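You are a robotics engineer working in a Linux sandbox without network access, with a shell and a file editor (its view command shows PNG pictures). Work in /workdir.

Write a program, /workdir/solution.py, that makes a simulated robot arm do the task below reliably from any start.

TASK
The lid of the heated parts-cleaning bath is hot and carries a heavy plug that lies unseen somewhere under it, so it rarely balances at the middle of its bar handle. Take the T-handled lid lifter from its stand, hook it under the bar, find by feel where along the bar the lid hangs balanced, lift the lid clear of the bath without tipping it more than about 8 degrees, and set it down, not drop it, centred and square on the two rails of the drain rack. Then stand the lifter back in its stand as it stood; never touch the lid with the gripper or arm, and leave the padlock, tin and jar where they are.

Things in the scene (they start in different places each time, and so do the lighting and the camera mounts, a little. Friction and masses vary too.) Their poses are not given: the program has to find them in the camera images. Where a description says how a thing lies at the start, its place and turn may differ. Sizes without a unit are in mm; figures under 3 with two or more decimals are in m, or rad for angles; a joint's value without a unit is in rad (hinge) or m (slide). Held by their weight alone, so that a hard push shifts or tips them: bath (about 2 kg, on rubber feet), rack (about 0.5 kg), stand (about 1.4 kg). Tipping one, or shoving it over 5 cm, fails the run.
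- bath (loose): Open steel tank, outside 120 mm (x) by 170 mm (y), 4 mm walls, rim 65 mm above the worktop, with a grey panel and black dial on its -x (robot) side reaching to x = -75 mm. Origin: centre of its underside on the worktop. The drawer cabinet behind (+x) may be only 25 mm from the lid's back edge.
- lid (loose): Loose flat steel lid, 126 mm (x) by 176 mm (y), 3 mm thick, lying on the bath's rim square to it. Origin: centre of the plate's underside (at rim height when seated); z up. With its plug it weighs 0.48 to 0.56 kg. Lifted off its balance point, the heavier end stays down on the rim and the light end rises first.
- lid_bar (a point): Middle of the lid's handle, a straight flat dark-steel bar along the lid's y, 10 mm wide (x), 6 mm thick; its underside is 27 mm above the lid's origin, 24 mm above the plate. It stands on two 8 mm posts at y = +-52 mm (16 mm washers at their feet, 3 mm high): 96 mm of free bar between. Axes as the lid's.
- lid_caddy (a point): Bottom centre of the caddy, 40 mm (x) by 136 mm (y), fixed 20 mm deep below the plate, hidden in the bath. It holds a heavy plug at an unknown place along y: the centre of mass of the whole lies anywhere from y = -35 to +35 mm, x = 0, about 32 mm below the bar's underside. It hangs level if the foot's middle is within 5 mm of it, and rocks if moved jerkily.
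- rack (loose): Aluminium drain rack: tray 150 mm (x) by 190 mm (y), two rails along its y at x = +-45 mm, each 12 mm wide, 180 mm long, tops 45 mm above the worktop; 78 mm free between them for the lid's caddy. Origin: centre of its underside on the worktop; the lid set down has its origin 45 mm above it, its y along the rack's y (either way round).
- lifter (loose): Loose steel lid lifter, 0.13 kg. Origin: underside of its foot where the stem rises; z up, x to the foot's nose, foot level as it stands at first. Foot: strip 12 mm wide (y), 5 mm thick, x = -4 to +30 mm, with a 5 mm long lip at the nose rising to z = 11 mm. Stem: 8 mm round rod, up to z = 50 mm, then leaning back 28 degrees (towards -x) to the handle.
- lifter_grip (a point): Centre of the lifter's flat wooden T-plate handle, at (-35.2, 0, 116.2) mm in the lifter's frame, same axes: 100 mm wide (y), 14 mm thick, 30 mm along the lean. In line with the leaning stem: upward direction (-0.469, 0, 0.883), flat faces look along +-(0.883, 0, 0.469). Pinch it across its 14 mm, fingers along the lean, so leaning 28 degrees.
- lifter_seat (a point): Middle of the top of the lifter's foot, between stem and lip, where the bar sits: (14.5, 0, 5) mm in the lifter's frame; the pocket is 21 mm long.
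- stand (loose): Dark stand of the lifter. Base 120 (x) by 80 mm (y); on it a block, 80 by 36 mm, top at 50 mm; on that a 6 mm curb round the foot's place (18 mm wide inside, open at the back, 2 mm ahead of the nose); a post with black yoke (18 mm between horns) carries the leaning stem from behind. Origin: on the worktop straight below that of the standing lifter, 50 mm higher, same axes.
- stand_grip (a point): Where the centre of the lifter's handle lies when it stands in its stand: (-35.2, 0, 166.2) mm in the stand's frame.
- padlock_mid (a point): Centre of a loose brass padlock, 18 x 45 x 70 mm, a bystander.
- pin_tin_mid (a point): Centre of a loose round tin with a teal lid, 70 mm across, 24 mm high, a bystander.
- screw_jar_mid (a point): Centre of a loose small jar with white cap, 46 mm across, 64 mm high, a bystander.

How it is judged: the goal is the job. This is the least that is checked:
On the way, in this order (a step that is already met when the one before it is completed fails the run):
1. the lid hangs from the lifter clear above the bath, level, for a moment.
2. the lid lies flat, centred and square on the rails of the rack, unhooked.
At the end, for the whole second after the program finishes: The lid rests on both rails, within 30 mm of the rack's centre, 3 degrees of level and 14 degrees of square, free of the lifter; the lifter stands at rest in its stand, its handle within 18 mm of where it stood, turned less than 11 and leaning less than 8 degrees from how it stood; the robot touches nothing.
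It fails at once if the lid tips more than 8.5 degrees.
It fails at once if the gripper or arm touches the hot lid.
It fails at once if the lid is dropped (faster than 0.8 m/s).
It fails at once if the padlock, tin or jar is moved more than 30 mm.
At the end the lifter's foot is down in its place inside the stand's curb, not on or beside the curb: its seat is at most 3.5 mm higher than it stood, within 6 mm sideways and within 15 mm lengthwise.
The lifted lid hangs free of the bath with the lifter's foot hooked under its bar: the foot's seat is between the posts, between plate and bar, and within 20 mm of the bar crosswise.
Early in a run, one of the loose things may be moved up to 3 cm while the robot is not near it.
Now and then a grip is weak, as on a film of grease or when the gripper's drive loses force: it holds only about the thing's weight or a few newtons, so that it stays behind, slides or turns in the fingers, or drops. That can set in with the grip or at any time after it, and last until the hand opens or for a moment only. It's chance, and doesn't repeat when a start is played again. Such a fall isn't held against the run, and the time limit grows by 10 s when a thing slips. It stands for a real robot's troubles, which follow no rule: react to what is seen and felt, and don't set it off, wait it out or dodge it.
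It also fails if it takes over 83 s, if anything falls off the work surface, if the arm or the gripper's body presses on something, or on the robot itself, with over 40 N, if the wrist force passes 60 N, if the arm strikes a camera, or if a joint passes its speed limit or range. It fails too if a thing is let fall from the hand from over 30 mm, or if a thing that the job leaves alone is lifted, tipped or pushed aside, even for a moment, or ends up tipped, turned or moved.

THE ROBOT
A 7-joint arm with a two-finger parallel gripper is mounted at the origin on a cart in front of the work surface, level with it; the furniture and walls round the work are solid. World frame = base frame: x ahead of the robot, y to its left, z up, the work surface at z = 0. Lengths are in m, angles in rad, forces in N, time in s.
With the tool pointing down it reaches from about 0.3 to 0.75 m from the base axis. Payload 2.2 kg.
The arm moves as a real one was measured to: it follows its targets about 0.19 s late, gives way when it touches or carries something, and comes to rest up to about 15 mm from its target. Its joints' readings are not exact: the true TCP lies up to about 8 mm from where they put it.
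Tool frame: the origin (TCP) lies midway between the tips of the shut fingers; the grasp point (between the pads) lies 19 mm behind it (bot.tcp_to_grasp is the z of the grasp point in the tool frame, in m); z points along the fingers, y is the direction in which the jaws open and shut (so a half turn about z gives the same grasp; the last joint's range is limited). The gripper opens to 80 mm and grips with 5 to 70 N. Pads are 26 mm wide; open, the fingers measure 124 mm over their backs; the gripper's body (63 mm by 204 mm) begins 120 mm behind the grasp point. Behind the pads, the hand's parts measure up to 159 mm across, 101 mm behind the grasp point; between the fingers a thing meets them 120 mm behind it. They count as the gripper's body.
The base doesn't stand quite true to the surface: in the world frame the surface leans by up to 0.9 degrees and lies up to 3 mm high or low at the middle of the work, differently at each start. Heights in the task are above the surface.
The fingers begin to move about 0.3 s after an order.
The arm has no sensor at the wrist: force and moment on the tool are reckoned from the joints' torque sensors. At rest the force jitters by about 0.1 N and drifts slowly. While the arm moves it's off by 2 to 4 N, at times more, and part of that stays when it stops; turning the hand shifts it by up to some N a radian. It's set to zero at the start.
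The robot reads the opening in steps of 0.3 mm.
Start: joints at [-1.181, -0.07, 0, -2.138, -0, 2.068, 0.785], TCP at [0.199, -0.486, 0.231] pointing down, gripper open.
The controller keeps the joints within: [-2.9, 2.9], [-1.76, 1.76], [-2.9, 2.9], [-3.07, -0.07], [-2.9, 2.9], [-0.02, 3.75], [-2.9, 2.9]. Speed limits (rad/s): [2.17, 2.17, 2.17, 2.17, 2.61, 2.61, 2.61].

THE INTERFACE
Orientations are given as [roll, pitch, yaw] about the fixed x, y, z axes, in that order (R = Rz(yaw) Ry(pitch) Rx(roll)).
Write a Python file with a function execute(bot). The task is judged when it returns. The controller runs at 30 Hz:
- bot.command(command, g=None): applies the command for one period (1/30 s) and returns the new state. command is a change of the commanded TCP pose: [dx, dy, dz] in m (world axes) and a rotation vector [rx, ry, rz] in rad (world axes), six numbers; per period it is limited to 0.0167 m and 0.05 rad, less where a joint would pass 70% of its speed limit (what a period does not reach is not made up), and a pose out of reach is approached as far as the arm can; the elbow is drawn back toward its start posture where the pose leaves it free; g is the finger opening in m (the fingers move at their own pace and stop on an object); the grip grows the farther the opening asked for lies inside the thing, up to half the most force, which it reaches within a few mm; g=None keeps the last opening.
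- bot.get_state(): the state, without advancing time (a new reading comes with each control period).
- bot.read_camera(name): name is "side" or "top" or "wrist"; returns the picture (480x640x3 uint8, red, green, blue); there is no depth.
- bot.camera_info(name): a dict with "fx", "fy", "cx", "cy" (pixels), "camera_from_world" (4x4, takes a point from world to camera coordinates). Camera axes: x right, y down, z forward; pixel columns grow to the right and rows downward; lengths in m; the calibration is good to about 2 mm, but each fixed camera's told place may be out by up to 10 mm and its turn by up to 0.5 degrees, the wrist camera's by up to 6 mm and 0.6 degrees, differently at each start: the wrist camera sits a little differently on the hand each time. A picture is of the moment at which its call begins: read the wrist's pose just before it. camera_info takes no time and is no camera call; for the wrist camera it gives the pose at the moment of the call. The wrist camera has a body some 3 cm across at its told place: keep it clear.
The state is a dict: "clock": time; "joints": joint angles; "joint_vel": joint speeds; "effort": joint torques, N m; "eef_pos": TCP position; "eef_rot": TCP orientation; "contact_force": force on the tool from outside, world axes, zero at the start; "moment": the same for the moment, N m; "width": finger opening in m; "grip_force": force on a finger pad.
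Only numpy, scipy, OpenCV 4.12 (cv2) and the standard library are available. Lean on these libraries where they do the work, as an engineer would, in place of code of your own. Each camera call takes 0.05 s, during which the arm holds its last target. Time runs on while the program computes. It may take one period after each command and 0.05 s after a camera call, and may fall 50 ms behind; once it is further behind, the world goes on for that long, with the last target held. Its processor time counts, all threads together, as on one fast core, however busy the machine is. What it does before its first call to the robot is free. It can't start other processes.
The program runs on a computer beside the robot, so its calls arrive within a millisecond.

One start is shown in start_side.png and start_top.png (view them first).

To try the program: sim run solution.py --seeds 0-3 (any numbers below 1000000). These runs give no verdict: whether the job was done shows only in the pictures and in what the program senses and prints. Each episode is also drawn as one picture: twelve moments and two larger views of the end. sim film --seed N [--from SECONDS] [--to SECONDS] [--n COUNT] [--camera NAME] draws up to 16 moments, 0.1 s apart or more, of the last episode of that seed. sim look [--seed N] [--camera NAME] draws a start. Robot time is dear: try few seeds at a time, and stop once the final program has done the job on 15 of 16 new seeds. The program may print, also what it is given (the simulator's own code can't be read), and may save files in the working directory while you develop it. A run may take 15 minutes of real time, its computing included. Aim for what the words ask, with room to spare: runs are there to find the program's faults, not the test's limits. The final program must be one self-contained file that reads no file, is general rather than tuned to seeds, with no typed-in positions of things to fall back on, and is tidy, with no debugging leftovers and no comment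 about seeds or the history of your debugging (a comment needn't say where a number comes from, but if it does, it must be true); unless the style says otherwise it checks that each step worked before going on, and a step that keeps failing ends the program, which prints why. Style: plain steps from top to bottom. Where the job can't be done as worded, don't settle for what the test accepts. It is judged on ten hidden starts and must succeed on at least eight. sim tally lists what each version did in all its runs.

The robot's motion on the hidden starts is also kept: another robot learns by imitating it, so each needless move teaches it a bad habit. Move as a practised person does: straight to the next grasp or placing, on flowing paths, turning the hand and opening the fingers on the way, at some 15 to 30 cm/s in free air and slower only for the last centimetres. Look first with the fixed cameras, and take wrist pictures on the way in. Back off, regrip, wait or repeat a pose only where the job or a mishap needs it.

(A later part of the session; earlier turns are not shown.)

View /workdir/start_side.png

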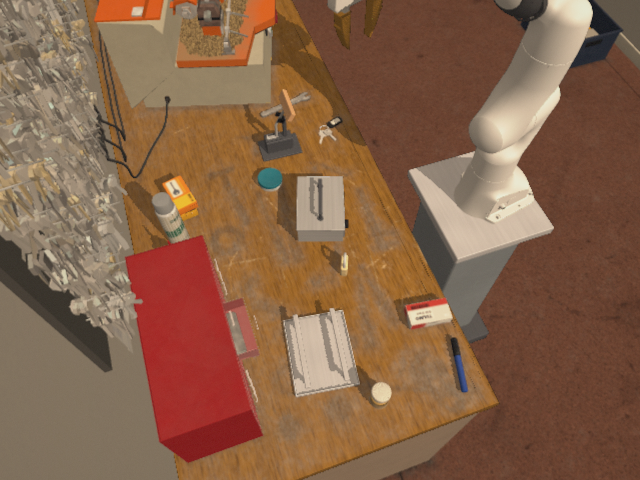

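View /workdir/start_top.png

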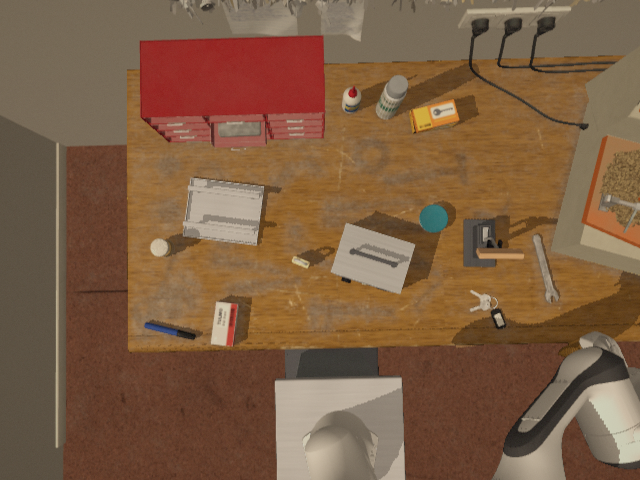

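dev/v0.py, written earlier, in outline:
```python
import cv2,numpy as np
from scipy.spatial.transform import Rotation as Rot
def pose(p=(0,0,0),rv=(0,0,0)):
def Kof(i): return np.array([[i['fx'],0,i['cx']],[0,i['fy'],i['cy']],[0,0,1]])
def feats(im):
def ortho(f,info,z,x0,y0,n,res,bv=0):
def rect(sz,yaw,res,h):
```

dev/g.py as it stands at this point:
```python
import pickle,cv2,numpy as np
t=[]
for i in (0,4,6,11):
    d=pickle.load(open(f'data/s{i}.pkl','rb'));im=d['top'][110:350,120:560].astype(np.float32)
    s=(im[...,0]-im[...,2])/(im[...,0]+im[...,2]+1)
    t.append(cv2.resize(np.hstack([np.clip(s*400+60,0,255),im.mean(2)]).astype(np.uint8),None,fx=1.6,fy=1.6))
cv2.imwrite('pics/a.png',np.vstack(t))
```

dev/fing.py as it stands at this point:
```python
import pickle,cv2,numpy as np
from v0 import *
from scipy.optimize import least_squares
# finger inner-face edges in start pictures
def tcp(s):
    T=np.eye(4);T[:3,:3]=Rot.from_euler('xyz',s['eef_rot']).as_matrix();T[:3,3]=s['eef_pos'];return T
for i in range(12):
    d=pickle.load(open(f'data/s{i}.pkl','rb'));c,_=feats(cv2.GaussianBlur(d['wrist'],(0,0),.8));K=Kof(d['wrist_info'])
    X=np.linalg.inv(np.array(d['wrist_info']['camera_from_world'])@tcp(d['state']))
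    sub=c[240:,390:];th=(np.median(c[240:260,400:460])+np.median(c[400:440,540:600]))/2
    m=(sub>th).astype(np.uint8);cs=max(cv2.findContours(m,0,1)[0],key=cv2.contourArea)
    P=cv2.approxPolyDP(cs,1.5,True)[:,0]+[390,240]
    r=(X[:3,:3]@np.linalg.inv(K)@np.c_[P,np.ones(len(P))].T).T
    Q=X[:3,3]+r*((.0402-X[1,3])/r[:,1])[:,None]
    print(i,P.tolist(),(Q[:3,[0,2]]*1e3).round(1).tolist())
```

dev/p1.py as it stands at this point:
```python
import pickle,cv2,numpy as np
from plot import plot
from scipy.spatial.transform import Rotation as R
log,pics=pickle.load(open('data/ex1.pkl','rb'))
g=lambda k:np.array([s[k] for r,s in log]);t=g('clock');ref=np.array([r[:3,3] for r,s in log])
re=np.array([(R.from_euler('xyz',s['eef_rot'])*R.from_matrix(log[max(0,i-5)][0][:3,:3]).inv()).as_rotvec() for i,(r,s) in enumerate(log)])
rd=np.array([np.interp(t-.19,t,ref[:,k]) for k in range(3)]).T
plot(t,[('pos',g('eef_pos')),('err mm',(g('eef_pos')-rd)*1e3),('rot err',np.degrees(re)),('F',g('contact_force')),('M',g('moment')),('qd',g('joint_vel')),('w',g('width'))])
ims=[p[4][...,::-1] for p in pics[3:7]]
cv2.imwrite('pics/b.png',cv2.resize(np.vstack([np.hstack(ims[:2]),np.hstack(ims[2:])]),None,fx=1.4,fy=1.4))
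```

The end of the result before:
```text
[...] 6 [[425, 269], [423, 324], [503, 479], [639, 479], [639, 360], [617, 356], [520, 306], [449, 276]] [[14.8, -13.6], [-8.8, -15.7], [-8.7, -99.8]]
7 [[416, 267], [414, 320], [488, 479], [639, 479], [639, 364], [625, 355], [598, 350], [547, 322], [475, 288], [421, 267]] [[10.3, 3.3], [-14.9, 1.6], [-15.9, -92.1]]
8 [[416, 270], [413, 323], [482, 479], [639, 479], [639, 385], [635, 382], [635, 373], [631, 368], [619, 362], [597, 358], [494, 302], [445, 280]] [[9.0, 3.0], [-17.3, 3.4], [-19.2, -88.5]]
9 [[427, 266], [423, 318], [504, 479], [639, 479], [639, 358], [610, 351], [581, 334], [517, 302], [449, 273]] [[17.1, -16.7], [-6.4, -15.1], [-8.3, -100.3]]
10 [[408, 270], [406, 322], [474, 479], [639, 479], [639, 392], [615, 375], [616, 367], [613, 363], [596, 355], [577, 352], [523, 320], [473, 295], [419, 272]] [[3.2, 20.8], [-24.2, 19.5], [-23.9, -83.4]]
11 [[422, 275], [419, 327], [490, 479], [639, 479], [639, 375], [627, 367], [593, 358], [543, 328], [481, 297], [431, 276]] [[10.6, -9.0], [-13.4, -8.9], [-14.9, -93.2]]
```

```bash
cd /workdir; cat > dev/vis.py <<'E'
import cv2
import numpy as np
from scipy.spatial.transform import Rotation
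cv2.setNumThreads(1)
inv = np.linalg.inv
MM = 1e-3
DEG = np.pi / 180

def pose(shift=(0, 0, 0), turn=(0, 0, 0)):
    T = np.eye(4)
    T[:3, :3] = Rotation.from_rotvec(turn).as_matrix()
    T[:3, 3] = shift
    return T

def apply(T, points):
    return points @ T[:3, :3].T + T[:3, 3]

def gap(A, B):
    return np.r_[A[:3, 3] - B[:3, 3], Rotation.from_matrix(A[:3, :3] @ B[:3, :3].T).as_rotvec()]

def tcp_pose(state):
    return pose(state["eef_pos"], Rotation.from_euler("xyz", state["eef_rot"]).as_rotvec())

def edge(a, b, count, shade=0.0, frame=np.eye(4)):
    a, b = apply(frame, np.array([a, b]) * MM)
    points = a + np.outer((np.arange(count) + 0.5) / count, b - a)
    along = np.tile((b - a) / np.linalg.norm(b - a), (count, 1))
    return np.c_[points, along, np.full(count, shade)]

class View:
    def __init__(self, image, info, mount=np.eye(4)):
        self.rgb = image.astype(np.float32)
        self.K = np.array([[info["fx"], 0, info["cx"]], [0, info["fy"], info["cy"]], [0, 0, 1]])
        self.from_world = mount @ np.array(info["camera_from_world"])
        self.hidden = np.zeros(image.shape[:2], np.uint8)

    def project(self, points):
        p = apply(self.from_world, points) @ self.K.T
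        return p[..., :2] / p[..., 2:]

    def outline(self, model, T):
        points = apply(T, model[:, :3])
        at = self.project(points)
        along = self.project(points + MM * model[:, 3:6] @ T[:3, :3].T) - at
        along /= np.linalg.norm(along, axis=1, keepdims=True)
        return at, along, along[:, ::-1] * (1, -1)

    def sample(self, image, pixels, outside=0):
        return cv2.remap(image, pixels.astype(np.float32), None, cv2.INTER_LINEAR, borderValue=outside)

    def profiles(self, model, T, reach):
        at, along, normal = self.outline(model, T)
        steps = np.arange(-reach - 1, reach + 1.1, 0.5)
        line = at[:, None] + steps[None, :, None] * normal[:, None]
        rgb = sum(self.sample(self.rgb, line + k * along[:, None]) for k in (-2, -1, 0, 1, 2)) / 5
        slope, mid = (rgb[:, 4:] - rgb[:, :-4]) / 2, (rgb[:, 4:] + rgb[:, :-4]) / 2
        level = cv2.blur(mid.mean(2), (13, 1)) + 10
        hue = np.abs(slope[..., 0] * mid[..., 2] - slope[..., 2] * mid[..., 0]) / level ** 2
        strength = hue + model[:, 6:] * np.abs(slope.mean(2)) / level
        seen = self.sample(self.hidden, line, 255) == 0
        strength *= seen[:, 4:] & seen[:, :-4]
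        return at, normal, steps[2:-2], strength, seen[:, len(steps) // 2]

    def fit(self, model, T0, slack, reaches=(6, 3, 2)):
        slack = np.array(slack) * np.repeat((MM, DEG), 3)
        moved = lambda x: T0 @ pose(*(x * slack).reshape(2, 3))
        x = np.zeros(6)
        rows = np.arange(len(model))
        for reach in reaches:
            at, normal, steps, s, seen = self.profiles(model, moved(x), reach)
            k = 1 + np.argmax(s[:, 1:-1] * (1 - 0.4 * (steps[1:-1] / reach) ** 2), axis=1)
            lo, top, hi = s[rows, k - 1], s[rows, k], s[rows, k + 1]
            off = steps[k] + np.clip(0.25 * (hi - lo) / (2 * top - lo - hi + 1e-9), -0.5, 0.5)
            trust = np.clip(top / 0.04 - 0.4, 0, 1) * seen
            J = np.array([((self.project(apply(moved(x + 1e-3 * e), model[:, :3])) - at) * normal).sum(1) / 1e-3
                          for e in np.eye(6)]).T
            dx = np.zeros(6)
            for scale in np.geomspace(reach, max(0.5, reach / 5), 6):
                w = trust / (1 + ((off - J @ dx) / scale) ** 2) ** 2
                dx = np.linalg.solve(J.T @ (w[:, None] * J) + np.eye(6), J.T @ (w * off) - x)
            x += dx
        res = off - J @ dx
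        self.dbg = at + normal * off[:, None], trust, res
        agree = (trust > 0.3) & (np.abs(res) < 1)
        return moved(x), agree.sum() / max(seen.sum(), 0.4 * len(model))

def draw(v, items, box=None, z=3):
    im = cv2.resize((255*(v.rgb[..., ::-1]/255)**.8).astype(np.uint8), None, fx=z, fy=z, interpolation=cv2.INTER_CUBIC)
    for m, T in items:
        at = v.project(apply(T, m[:, :3])); h = v.sample(v.hidden, at[None], 255)[0]
        for p, hh in zip(at, h):
            cv2.circle(im, tuple(np.round(((p + .5) * z - .5)*16).astype(int)), 24, (0, 0, 255) if hh else (0, 255, 0), -1, cv2.LINE_AA, 4)
    if box: im = im[box[1]*z:box[3]*z, box[0]*z:box[2]*z]
    return im
def fingers(width):
    y = width / MM / 2
    return np.vstack([e for s in (-y, y) for e in (edge((-11, s, 0), (11, s, 0), 14), edge((-13, s, -4), (-13, s, -75), 20))])
E
cat > dev/t1.py <<'E'
from vis import *
import pickle,time
np.set_printoptions(precision=2,suppress=True,linewidth=150)
t=[];xs=[]
for i in range(12):
    d=pickle.load(open(f'data/s{i}.pkl','rb'));v=View(d['wrist'],d['wrist_info']);T0=tcp_pose(d['state'])
    m=fingers(d['state']['width']);C=inv(v.from_world)
    mc=m.copy();X=inv(C)@T0;mc[:,:3]=apply(X,m[:,:3]);mc[:,3:6]=m[:,3:6]@X[:3,:3].T
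    t0=time.time();T,q=v.fit(mc,C,(3,3,3,.3,.3,.3),(24,10,4,2));dt=time.time()-t0
    D=inv(C)@T;x=gap(D,np.eye(4))/np.repeat((MM,DEG),3);xs.append(x);print(i,x,round(q,2),round(dt,3),v.dbg[2].std())
    t.append(draw(v,[(mc,T)],(130,240,520,480),2)[::1,::1])
print(np.mean(xs,0),np.std(xs,0))
cv2.imwrite('pics/a.png',cv2.resize(np.vstack([np.hstack(t[i:i+3]) for i in range(0,12,3)]),None,fx=.75,fy=.75))
E
python3 dev/t1.py
```

View /workdir/pics/a.png

```text
0 [ 4.78  5.49 11.07 -0.12 -0.18 -0.26] 0.74 0.008 0.859021172697083
1 [ 1.18 10.33 13.7  -0.2   0.08  0.08] 0.57 0.006 2.905992018126505
2 [ 2.81  6.87  8.19 -0.05 -0.08 -0.23] 0.66 0.006 0.7226133591422994
3 [ 3.19  3.14  8.84 -0.04 -0.17 -0.29] 0.71 0.005 0.781856439676351
4 [ 4.67  3.4  14.6  -0.01 -0.09 -0.19] 0.38 0.005 2.1344627185911484
5 [ 5.21 -0.23 16.67  0.12  0.07 -0.27] 0.6 0.005 0.8549177831866783
6 [ 4.31  3.24  6.31 -0.08 -0.03 -0.18] 0.72 0.008 0.8435344540403668
7 [ 2.28  4.48 13.8  -0.01 -0.08 -0.22] 0.59 0.007 0.8315148986391953
8 [ 1.46  6.39 12.6  -0.01 -0.1  -0.28] 0.68 0.008 0.8061988891471834
9 [ 5.22  3.55 11.19  0.09  0.09 -0.21] 0.69 0.007 0.8813201473431643
10 [ 0.11 10.06  3.44 -0.26 -0.04  0.02] 0.47 0.008 2.401484053527927
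11 [ 3.59  6.73  9.26 -0.04 -0.04 -0.22] 0.62 0.008 0.7095954401805786
[ 3.23  5.29 10.81 -0.05 -0.05 -0.19] [1.63 2.89 3.62 0.1  0.08 0.11]
```

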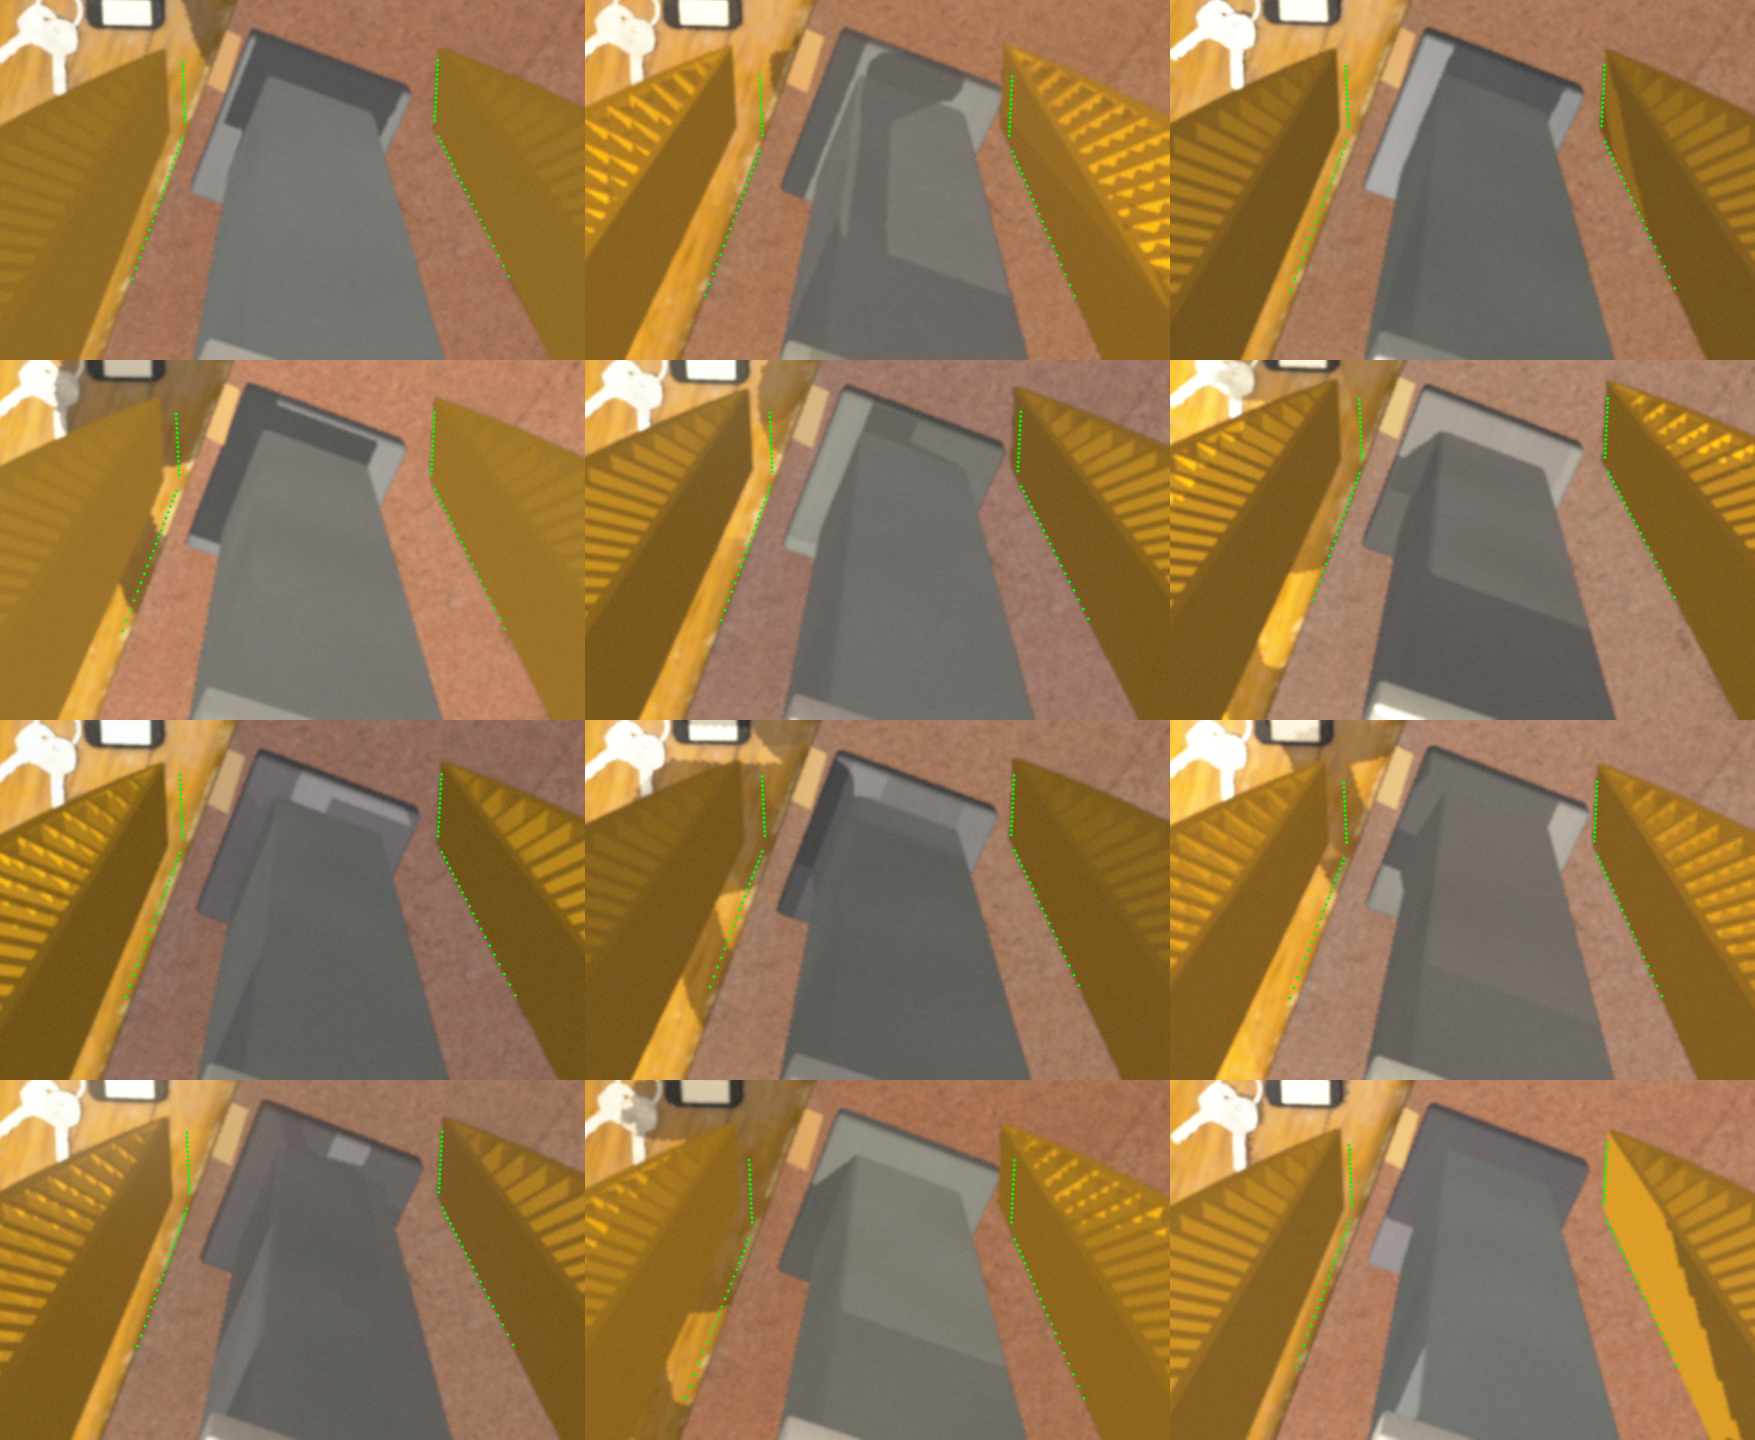

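```bash
cd /workdir; python3 - <<'E'
import pickle,numpy as np,cv2,sys
sys.path.insert(0,'dev')
from v0 import feats
for i in range(12):
    d=pickle.load(open(f'data/s{i}.pkl','rb'));c,g=feats(cv2.GaussianBlur(d['wrist'],(0,0),1));ct,_=feats(d['top'])
    p=lambda a:np.percentile(a,[5,50,95]).round(2)
    print(i,'finger',p(c[400:460,100:150]),p(c[400:460,500:560]),'wood',p(c[100:200,20:200]),'metal',p(c[400:470,320:380]), 'top wood',p(ct[140:170,330:420]))
E
```

```text
0 finger [0.68 0.7  0.72] [0.67 0.69 0.72] wood [0.44 0.61 0.68] metal [0.02 0.02 0.03] top wood [0.26 0.37 0.46]
1 finger [0.7  0.73 0.87] [0.71 0.79 0.9 ] wood [0.48 0.66 0.73] metal [0.05 0.05 0.06] top wood [0.3  0.39 0.48]
2 finger [0.67 0.73 0.78] [0.66 0.7  0.78] wood [0.43 0.62 0.71] metal [0.03 0.03 0.04] top wood [0.28 0.38 0.47]
3 finger [0.66 0.68 0.7 ] [0.66 0.68 0.7 ] wood [0.46 0.6  0.67] metal [0.04 0.05 0.05] top wood [0.06 0.29 0.45]
4 finger [0.68 0.73 0.79] [0.68 0.72 0.79] wood [0.48 0.64 0.72] metal [0.03 0.03 0.04] top wood [0.06 0.36 0.47]
5 finger [0.66 0.7  0.8 ] [0.68 0.7  0.74] wood [0.49 0.64 0.73] metal [0.04 0.05 0.06] top wood [0.08 0.38 0.48]
6 finger [0.72 0.78 0.84] [0.7  0.73 0.82] wood [0.48 0.65 0.73] metal [0.01 0.01 0.02] top wood [-0.01  0.33  0.42]
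7 finger [0.69 0.7  0.73] [0.69 0.71 0.74] wood [0.02 0.59 0.72] metal [0.03 0.04 0.04] top wood [0.28 0.38 0.48]
8 finger [0.68 0.72 0.82] [0.69 0.74 0.82] wood [0.47 0.64 0.74] metal [0.06 0.07 0.08] top wood [-0.03  0.4   0.48]
9 finger [0.71 0.75 0.81] [0.69 0.72 0.78] wood [0.39 0.62 0.68] metal [0.03 0.03 0.03] top wood [0.27 0.39 0.47]
10 finger [0.73 0.76 0.81] [0.74 0.78 0.82] wood [0.49 0.66 0.74] metal [0.06 0.07 0.07] top wood [0.05 0.29 0.46]
11 finger [0.68 0.74 0.79] [0.67 0.71 0.78] wood [0.03 0.54 0.68] metal [0.02 0.02 0.03] top wood [0.28 0.39 0.48]
```

```bash
cd /workdir; python3 - <<'E'
s=open('dev/vis.py').read()
a=s.index('def edge(');b=s.index('def draw(')
new='''METAL, BEECH, RUBBER = (-1, 0.22), (0.2, 0.5), (0.6, 1)

def edge(a, b, inside, count, tint, shade=0.0, frame=np.eye(4)):
    a, b, inside = apply(frame, np.array([a, b, inside]) * MM)
    points = a + np.outer((np.arange(count) + 0.5) / count, b - a)
    return np.c_[points, np.tile(np.r_[(b - a) / np.linalg.norm(b - a), inside, tint, shade], (count, 1))]

def tint_of(rgb):
    return (rgb[..., 0] - rgb[..., 2]) / (rgb[..., 0] + rgb[..., 2] + 1)

class View:
    def __init__(self, image, info, mount=np.eye(4)):
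        self.rgb = image.astype(np.float32)
        self.K = np.array([[info["fx"], 0, info["cx"]], [0, info["fy"], info["cy"]], [0, 0, 1]])
        self.from_world = mount @ np.array(info["camera_from_world"])
        self.hidden = np.zeros(image.shape[:2], np.uint8)

    def project(self, points):
        p = apply(self.from_world, points) @ self.K.T
        return p[..., :2] / p[..., 2:]

    def sample(self, image, pixels, outside=0):
        return cv2.remap(image, pixels.astype(np.float32), None, cv2.INTER_LINEAR, borderValue=outside)

    def profiles(self, model, T, reach):
        at = self.project(apply(T, model[:, :3]))
        along = self.project(apply(T, model[:, :3] + MM * model[:, 3:6])) - at
        along /= np.linalg.norm(along, axis=1, keepdims=True)
        out = along[:, ::-1] * (1, -1)
        out *= np.sign(((at - self.project(apply(T, model[:, 6:9]))) * out).sum(1, keepdims=True))
        steps = np.arange(-reach - 2, reach + 2.1, 0.5)
        line = at[:, None] + steps[None, :, None] * out[:, None]
        rgb = sum(self.sample(self.rgb, line + k * along[:, None]) for k in (-1.5, 0, 1.5)) / 3
        inner, outer = rgb[:, 2:-6], rgb[:, 6:-2]
        level = cv2.blur(rgb.mean(2), (17, 1))[:, 4:-4] + 10
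        hue = np.abs(outer[..., 0] * inner[..., 2] - outer[..., 2] * inner[..., 0]) / level ** 2
        strength = hue + model[:, 11:] * np.abs((outer - inner).mean(2)) / level
        tint = tint_of(rgb[:, :-8])
        strength *= np.clip(1 + np.minimum(tint - model[:, 9:10], model[:, 10:11] - tint) / 0.08, 0, 1)
        seen = self.sample(self.hidden, line, 255) == 0
        seen = seen[:, 2:-6] & seen[:, 6:-2]
        return at, out, strength * seen, seen[:, 2 * reach]

    def jacobian(self, model, T, out, centre=np.zeros(3)):
        points = model[:, :3]
        at = self.project(apply(T, points))
        moves = [MM * e for e in np.eye(3)] + [DEG * np.cross(e, points - centre) for e in np.eye(3)]
        return np.array([((self.project(apply(T, points + 0.01 * m)) - at) * out).sum(1) * 100 for m in moves]).T

    def search(self, model, T, spans, steps):
        grid = np.stack(np.meshgrid(*[np.arange(-(s // d), s // d + 1) * d for s, d in zip(spans, steps)]), -1).reshape(-1, 6)
        J = self.jacobian(model, T, self.profiles(model, T, 1)[1])
        shifts = grid @ J.T
        reach = int(np.abs(shifts).max()) + 2
        strength = self.profiles(model, T, reach)[2].astype(np.float32)
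        votes = cv2.blur(cv2.dilate(strength / (strength + 0.2), np.ones((1, 3))), (5, 1))
        best = grid[votes[np.arange(len(model)), np.rint(2 * (shifts + reach)).astype(int)].sum(1).argmax()]
        return T @ pose(best[:3] * MM, best[3:] * DEG)

    def fit(self, model, T, slack, prior=None, reaches=(5, 3, 2)):
        prior = T if prior is None else prior
        rows = np.arange(len(model))
        stiffness = np.diag(1 / np.square(slack))
        for reach in reaches:
            at, out, s, seen = self.profiles(model, T, reach)
            steps = np.arange(-reach, reach + 0.1, 0.5)
            k = 1 + np.argmax((s * (1 - 0.4 * (steps / reach) ** 2))[:, 1:-1], axis=1)
            lo, top, hi = s[rows, k - 1], s[rows, k], s[rows, k + 1]
            off = steps[k] + np.clip(0.25 * (hi - lo) / np.maximum(2 * top - lo - hi, 1e-6), -0.5, 0.5)
            trust = np.clip(top / 0.1 - 0.3, 0, 1) * seen
            J = self.jacobian(model, T, out)
            pull = stiffness @ (gap(inv(T) @ prior, np.eye(4)) / np.repeat((MM, DEG), 3))
            x = np.zeros(6)
            for scale in np.geomspace(reach, max(0.8, reach / 3), 5):
                w = trust / (1 + ((off - J @ x) / scale) ** 2) ** 2
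                x = np.linalg.solve(J.T @ (w[:, None] * J) + stiffness, J.T @ (w * off) + pull)
            T = T @ pose(x[:3] * MM, x[3:] * DEG)
        res = off - J @ x
        self.dbg = at + out * off[:, None], trust, res
        agree = (trust > 0.3) & (np.abs(res) < 1)
        return T, agree.sum() / max(seen.sum(), 0.4 * len(model))

'''
c=s.index('def fingers')
s=s[:a]+new+s[b:c]+'''
def fingers(width,k=20):
    y = width / MM / 2
    return np.vstack([e for s in (-1, 1) for e in (edge((-11, s*y, 0), (11, s*y, 0), (0, s*(y+9), -10), 14, RUBBER, .3), edge((-13, s*y, -4), (-13, s*y, -75), (0, s*(y+9), -30), 20, RUBBER, .3))])
'''
open('dev/vis.py','w').write(s)
E
cat > dev/t1.py <<'E'
from vis import *
import pickle,time
np.set_printoptions(precision=2,suppress=True,linewidth=150)
t=[];xs=[]
ds=[pickle.load(open(f'data/s{i}.pkl','rb')) for i in range(12)]
log,pics=pickle.load(open('data/ex1.pkl','rb'))
L=[(d['wrist'],d['wrist_info'],d['state']) for d in ds]+[(p[4],p[3],p[2]) for p in pics[3:6]]
for i,(im,info,st) in enumerate(L):
    v=View(im,info);T0=tcp_pose(st)
    m=fingers(st['width'])
    t0=time.time();T=v.search(m,T0,(7,7,7,0,0,0),(1,.7,1.4,1,1,1));T,q=v.fit(m,T,(4,4,4,.3,.3,.3),T0,(3,2,2));dt=time.time()-t0
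    x=gap(inv(T0)@T,np.eye(4))/np.repeat((MM,DEG),3);xs.append(x);print(i,x,round(q,2),round(dt,3),v.dbg[2].std().round(2))
    t.append(draw(v,[(m,T)],(130,240,520,480),2)[::1,::1])
print(np.mean(xs[:12],0),np.std(xs[:12],0))
cv2.imwrite('pics/a.png',cv2.resize(np.vstack([np.hstack(t[i:i+3]) for i in range(0,15,3)]),None,fx=.65,fy=.65))
E
python3 dev/t1.py
```

View /workdir/pics/a.png

```text
0 [-3.07  1.55 -1.95  0.42  0.04 -0.17] 0.97 0.028 0.42
1 [-2.28 -4.13 -1.1   0.22  0.04 -0.13] 1.0 0.013 0.26
2 [-4.15  1.01  0.28 -0.25  0.11  0.11] 1.0 0.011 0.26
3 [ 0.22  0.08 -2.65  0.19 -0.05 -0.07] 1.0 0.012 0.25
4 [ 1.55  0.07  3.69  0.17 -0.01 -0.14] 1.0 0.012 0.29
5 [ 4.53  1.55  1.51 -0.13  0.04  0.08] 0.99 0.015 0.29
6 [-0.03  1.69 -5.21  0.21  0.04 -0.1 ] 1.0 0.016 0.28
7 [-0.13 -1.44 -2.08  0.01 -0.04 -0.13] 0.96 0.015 0.44
8 [-1.24 -1.8  -1.87 -0.29  0.02  0.23] 1.0 0.014 0.24
9 [ 0.33  2.67 -1.83 -0.16  0.16  0.09] 0.88 0.017 0.51
10 [-3.11 -3.9   2.54  0.25  0.07 -0.07] 0.91 0.019 0.53
11 [-4.65  2.04  1.77 -0.36  0.04  0.08] 0.99 0.017 0.26
12 [-3.13  1.66 -1.43  0.4  -0.03 -0.09] 0.96 0.016 0.4
13 [-3.24  1.65 -1.46  0.35 -0.07 -0.19] 0.96 0.016 0.4
14 [-3.15  1.75 -2.03  0.29 -0.01  0.02] 0.87 0.016 0.55
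[-1.   -0.05 -0.58  0.02  0.04 -0.02] [2.51 2.19 2.45 0.24 0.06 0.12]
```

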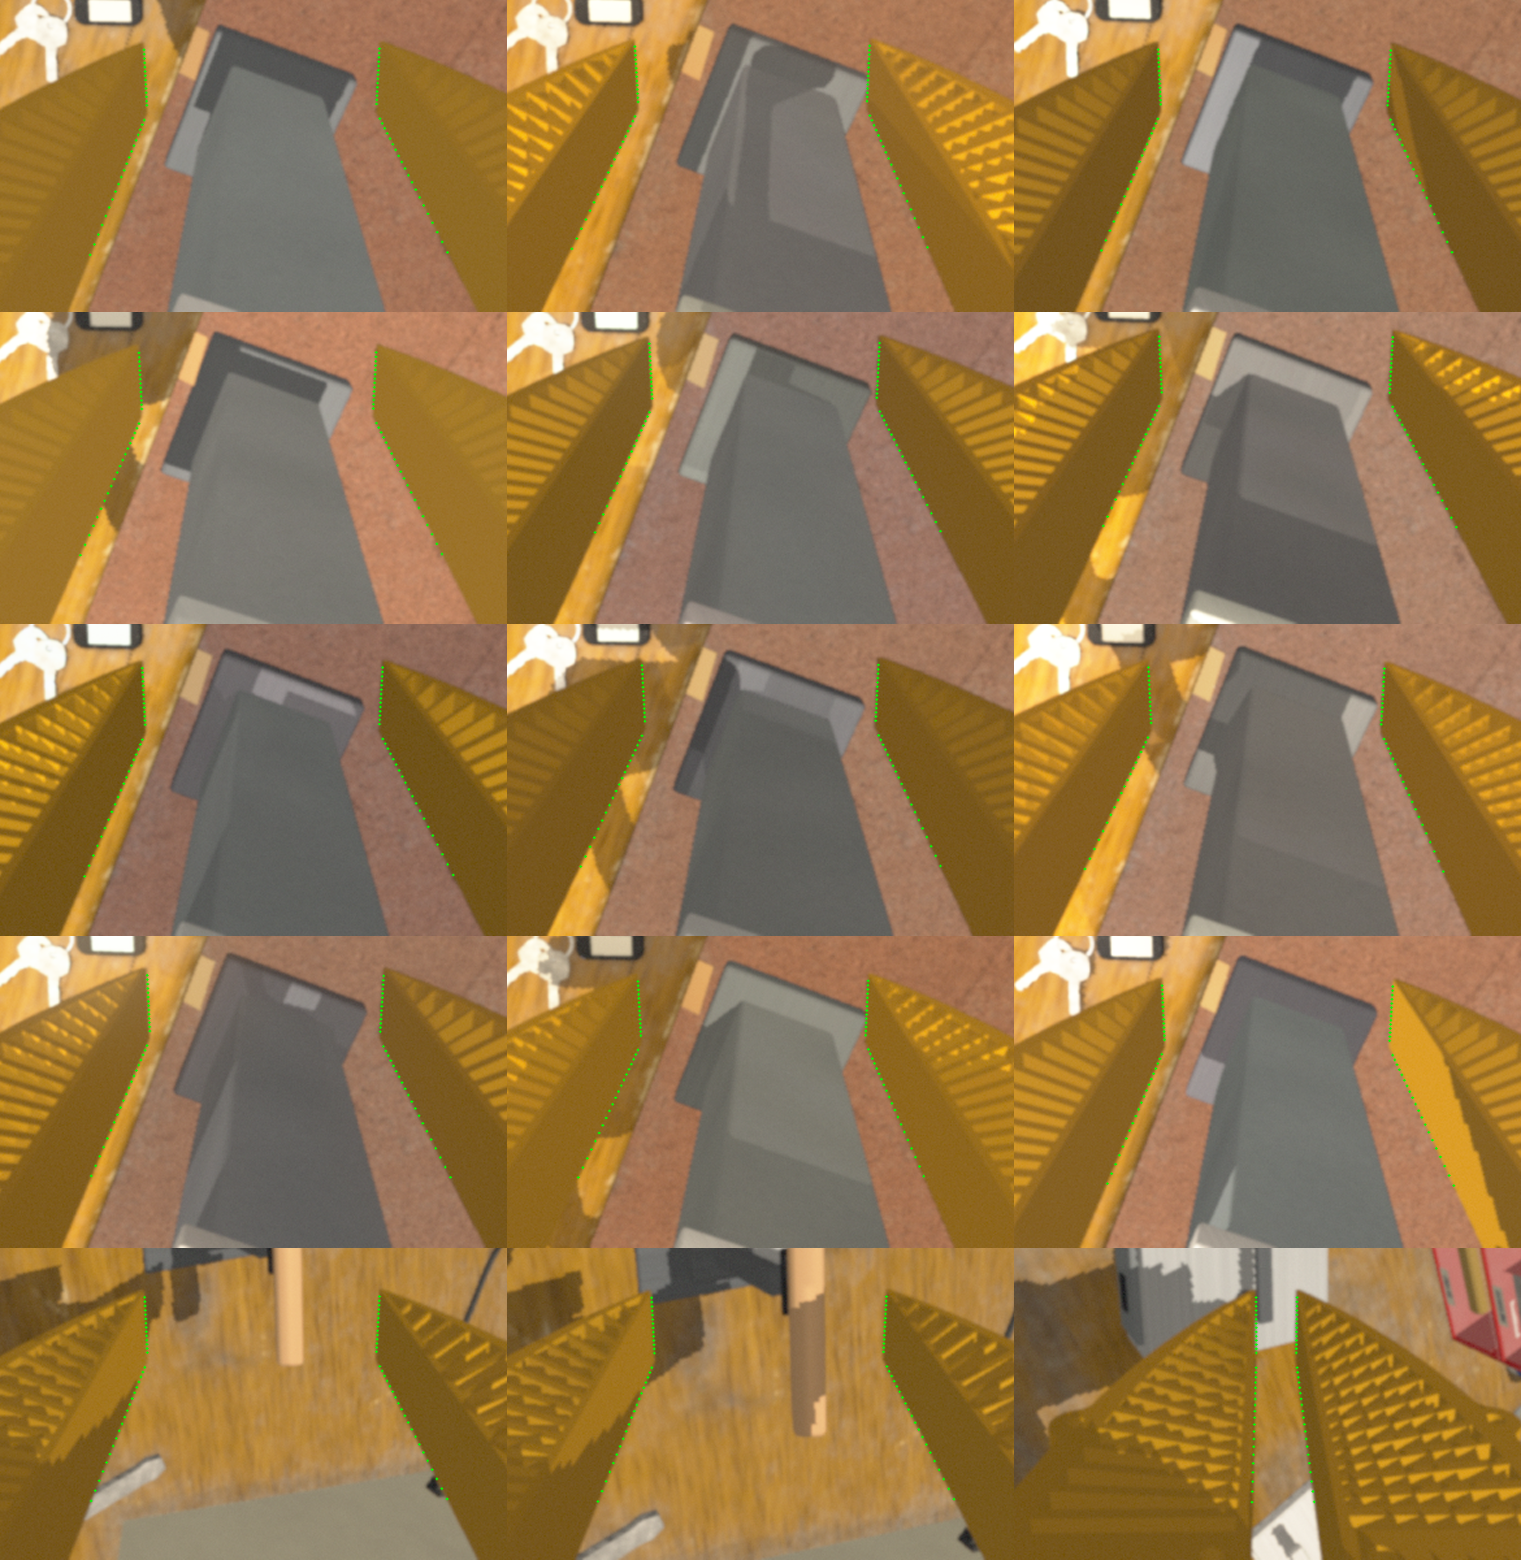

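```bash
cd /workdir; cat >> dev/vis.py <<'E'
LEAN = 28 * DEG
HANDLE = pose((-0.0352, 0, 0.1162), (0, -LEAN, 0))
def handle_edges(F):
    return np.vstack([edge((s*7,-46,12),(s*7,46,12),(0,0,12),20,BEECH,.3,F) for s in (-1,1)]+
      [edge((-3,-50,15),(3,-50,15),(0,0,15),6,BEECH,.3,F),edge((-3,50,-15),(3,50,-15),(0,0,15),6,BEECH,.3,F)])
def base_edges(x0,h):
    c=(x0,0,h)
    return np.vstack([edge((x0-58,40,0),(x0+58,40,0),c,20,METAL),edge((x0-58,-40,h),(x0+58,-40,h),c,16,METAL),edge((x0-60,-38,0),(x0-60,38,0),c,16,METAL),edge((x0+60,-38,h),(x0+60,38,h),c,12,METAL)])
def rect_edges(a,b,z,n,shade):
    P=[(a,b,z),(-a,b,z),(-a,-b,z),(a,-b,z)]
    return np.vstack([edge(P[i-1],P[i],(0,0,z),n,METAL,shade) for i in range(4)])
E
cat > dev/t2.py <<'E'
from vis import *
import pickle,time,v0
np.set_printoptions(precision=2,suppress=True,linewidth=150)
log,pics=pickle.load(open('data/ex1.pkl','rb'))
def mount(im,info,st):
    v=View(im,info);T0=tcp_pose(st);m=fingers(st['width'])
    T=v.search(m,T0,(7,7,7,0,0,0),(1,.7,1.4,1,1,1));T,q=v.fit(m,T,(8,8,8,.6,.6,.6),T0,(3,2,2))
    return v.from_world@T@inv(T0)@inv(v.from_world)
pr=lambda T:gap(T,np.eye(4))/np.repeat((MM,DEG),3)
M=mount(pics[2][4],pics[2][3],pics[2][2]);t=[]
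S0=pose((.572,-.304,0),(0,0,-.07));H=handle_edges(pose((0,0,.05))@HANDLE)
for p in pics[3:5]:
    v=View(p[4],p[3],M);B=base_edges(0,8)
    Tb=v.search(B,S0,(40,40,0,0,0,6),(2,2,1,1,1,2));Tb,q=v.fit(B,Tb,(50,50,20,.5,.5,20));print('base',pr(Tb),q)
    Th=v.search(H,Tb,(40,20,8,0,0,0),(1,2,4,1,1,2));Th,q=v.fit(H,Th,(50,50,20,.2,.2,20));print('handle',pr(Th),q, pr(inv(Th)@Tb))
    t.append(draw(v,[(B,Tb),(H,Th)],(200,160,460,400),3))
p=pics[5];v=View(p[4],p[3],M);m=rect_edges(63,88,3,24,.5);L0=pose((.576,.256,.065),(0,0,-.349))
T=v.search(m,L0,(40,40,0,0,0,6),(2,2,1,1,1,2));T,q=v.fit(m,T,(50,50,20,3,3,20));print('lid',pr(T),q,v.dbg[2].round(1))
bar=rect_edges(5,56,33,8,1)
t.append(draw(v,[(m,T),(bar,T)],(180,90,440,330),3))
p=pics[1];v=View(p[4],p[3]);t.append(draw(v,[(B,Tb),(H,Th)],(230,100,317,180),9)[:720,:780])
cv2.imwrite('pics/a.png',np.vstack([np.hstack(t[:2]),np.hstack(t[2:])]))
E
python3 dev/t2.py
```

View /workdir/pics/a.png

```text
base [ 577.05 -314.88   -4.9    -0.03    0.04   -2.74] 0.78125
handle [ 579.64 -312.37    0.64   -0.03    0.03   -2.18] 0.8461538461538461 [-2.49 -2.6  -5.54 -0.    0.   -0.55]
base [ 577.35 -313.8    -4.86   -0.01   -0.02   -2.65] 0.734375
handle [ 579.92 -311.32    1.23   -0.     -0.03   -2.37] 0.8461538461538461 [-2.47 -2.58 -6.1  -0.01  0.   -0.28]
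lid [576.47 259.38  75.17   0.2   -0.74 -18.06] 0.6875 [-1.5 -1.5 -1.5 -0.  -0.  -0.  -0.1 -0.1  0.1 -0.1 -0.1 -0.3 -0.2  0.3  0.3  0.3  0.4  0.1  0.2 -0.1 -0.1 -0.1 -0.1 -0.1 -0.   0.1  0.3  0.4 -0.1
 -0.6 -0.4  0.4 -0.  -0.4 -0.3 -0.1 -0.2 -0.   0.1  0.   0.  -0.   0.1  0.1  0.1  0.1  0.1  0.   0.5 -0.2  0.1  0.  -0.   0.1  0.1  0.  -0.   0.1
  0.   0.1 -0.1 -0.3 -0.2  2.1  2.1  2.1  2.1  2.1  2.1 -1.4 -1.4 -1.3 -1.8 -1.8 -1.7 -1.7 -1.7 -1.7 -1.7 -1.6 -1.6 -1.6 -1.6 -1.6 -1.6 -0.1 -0.
  0.   0.   0.1  0.  -1.4 -1.4 -1.4 -1.4 -1.4]
```

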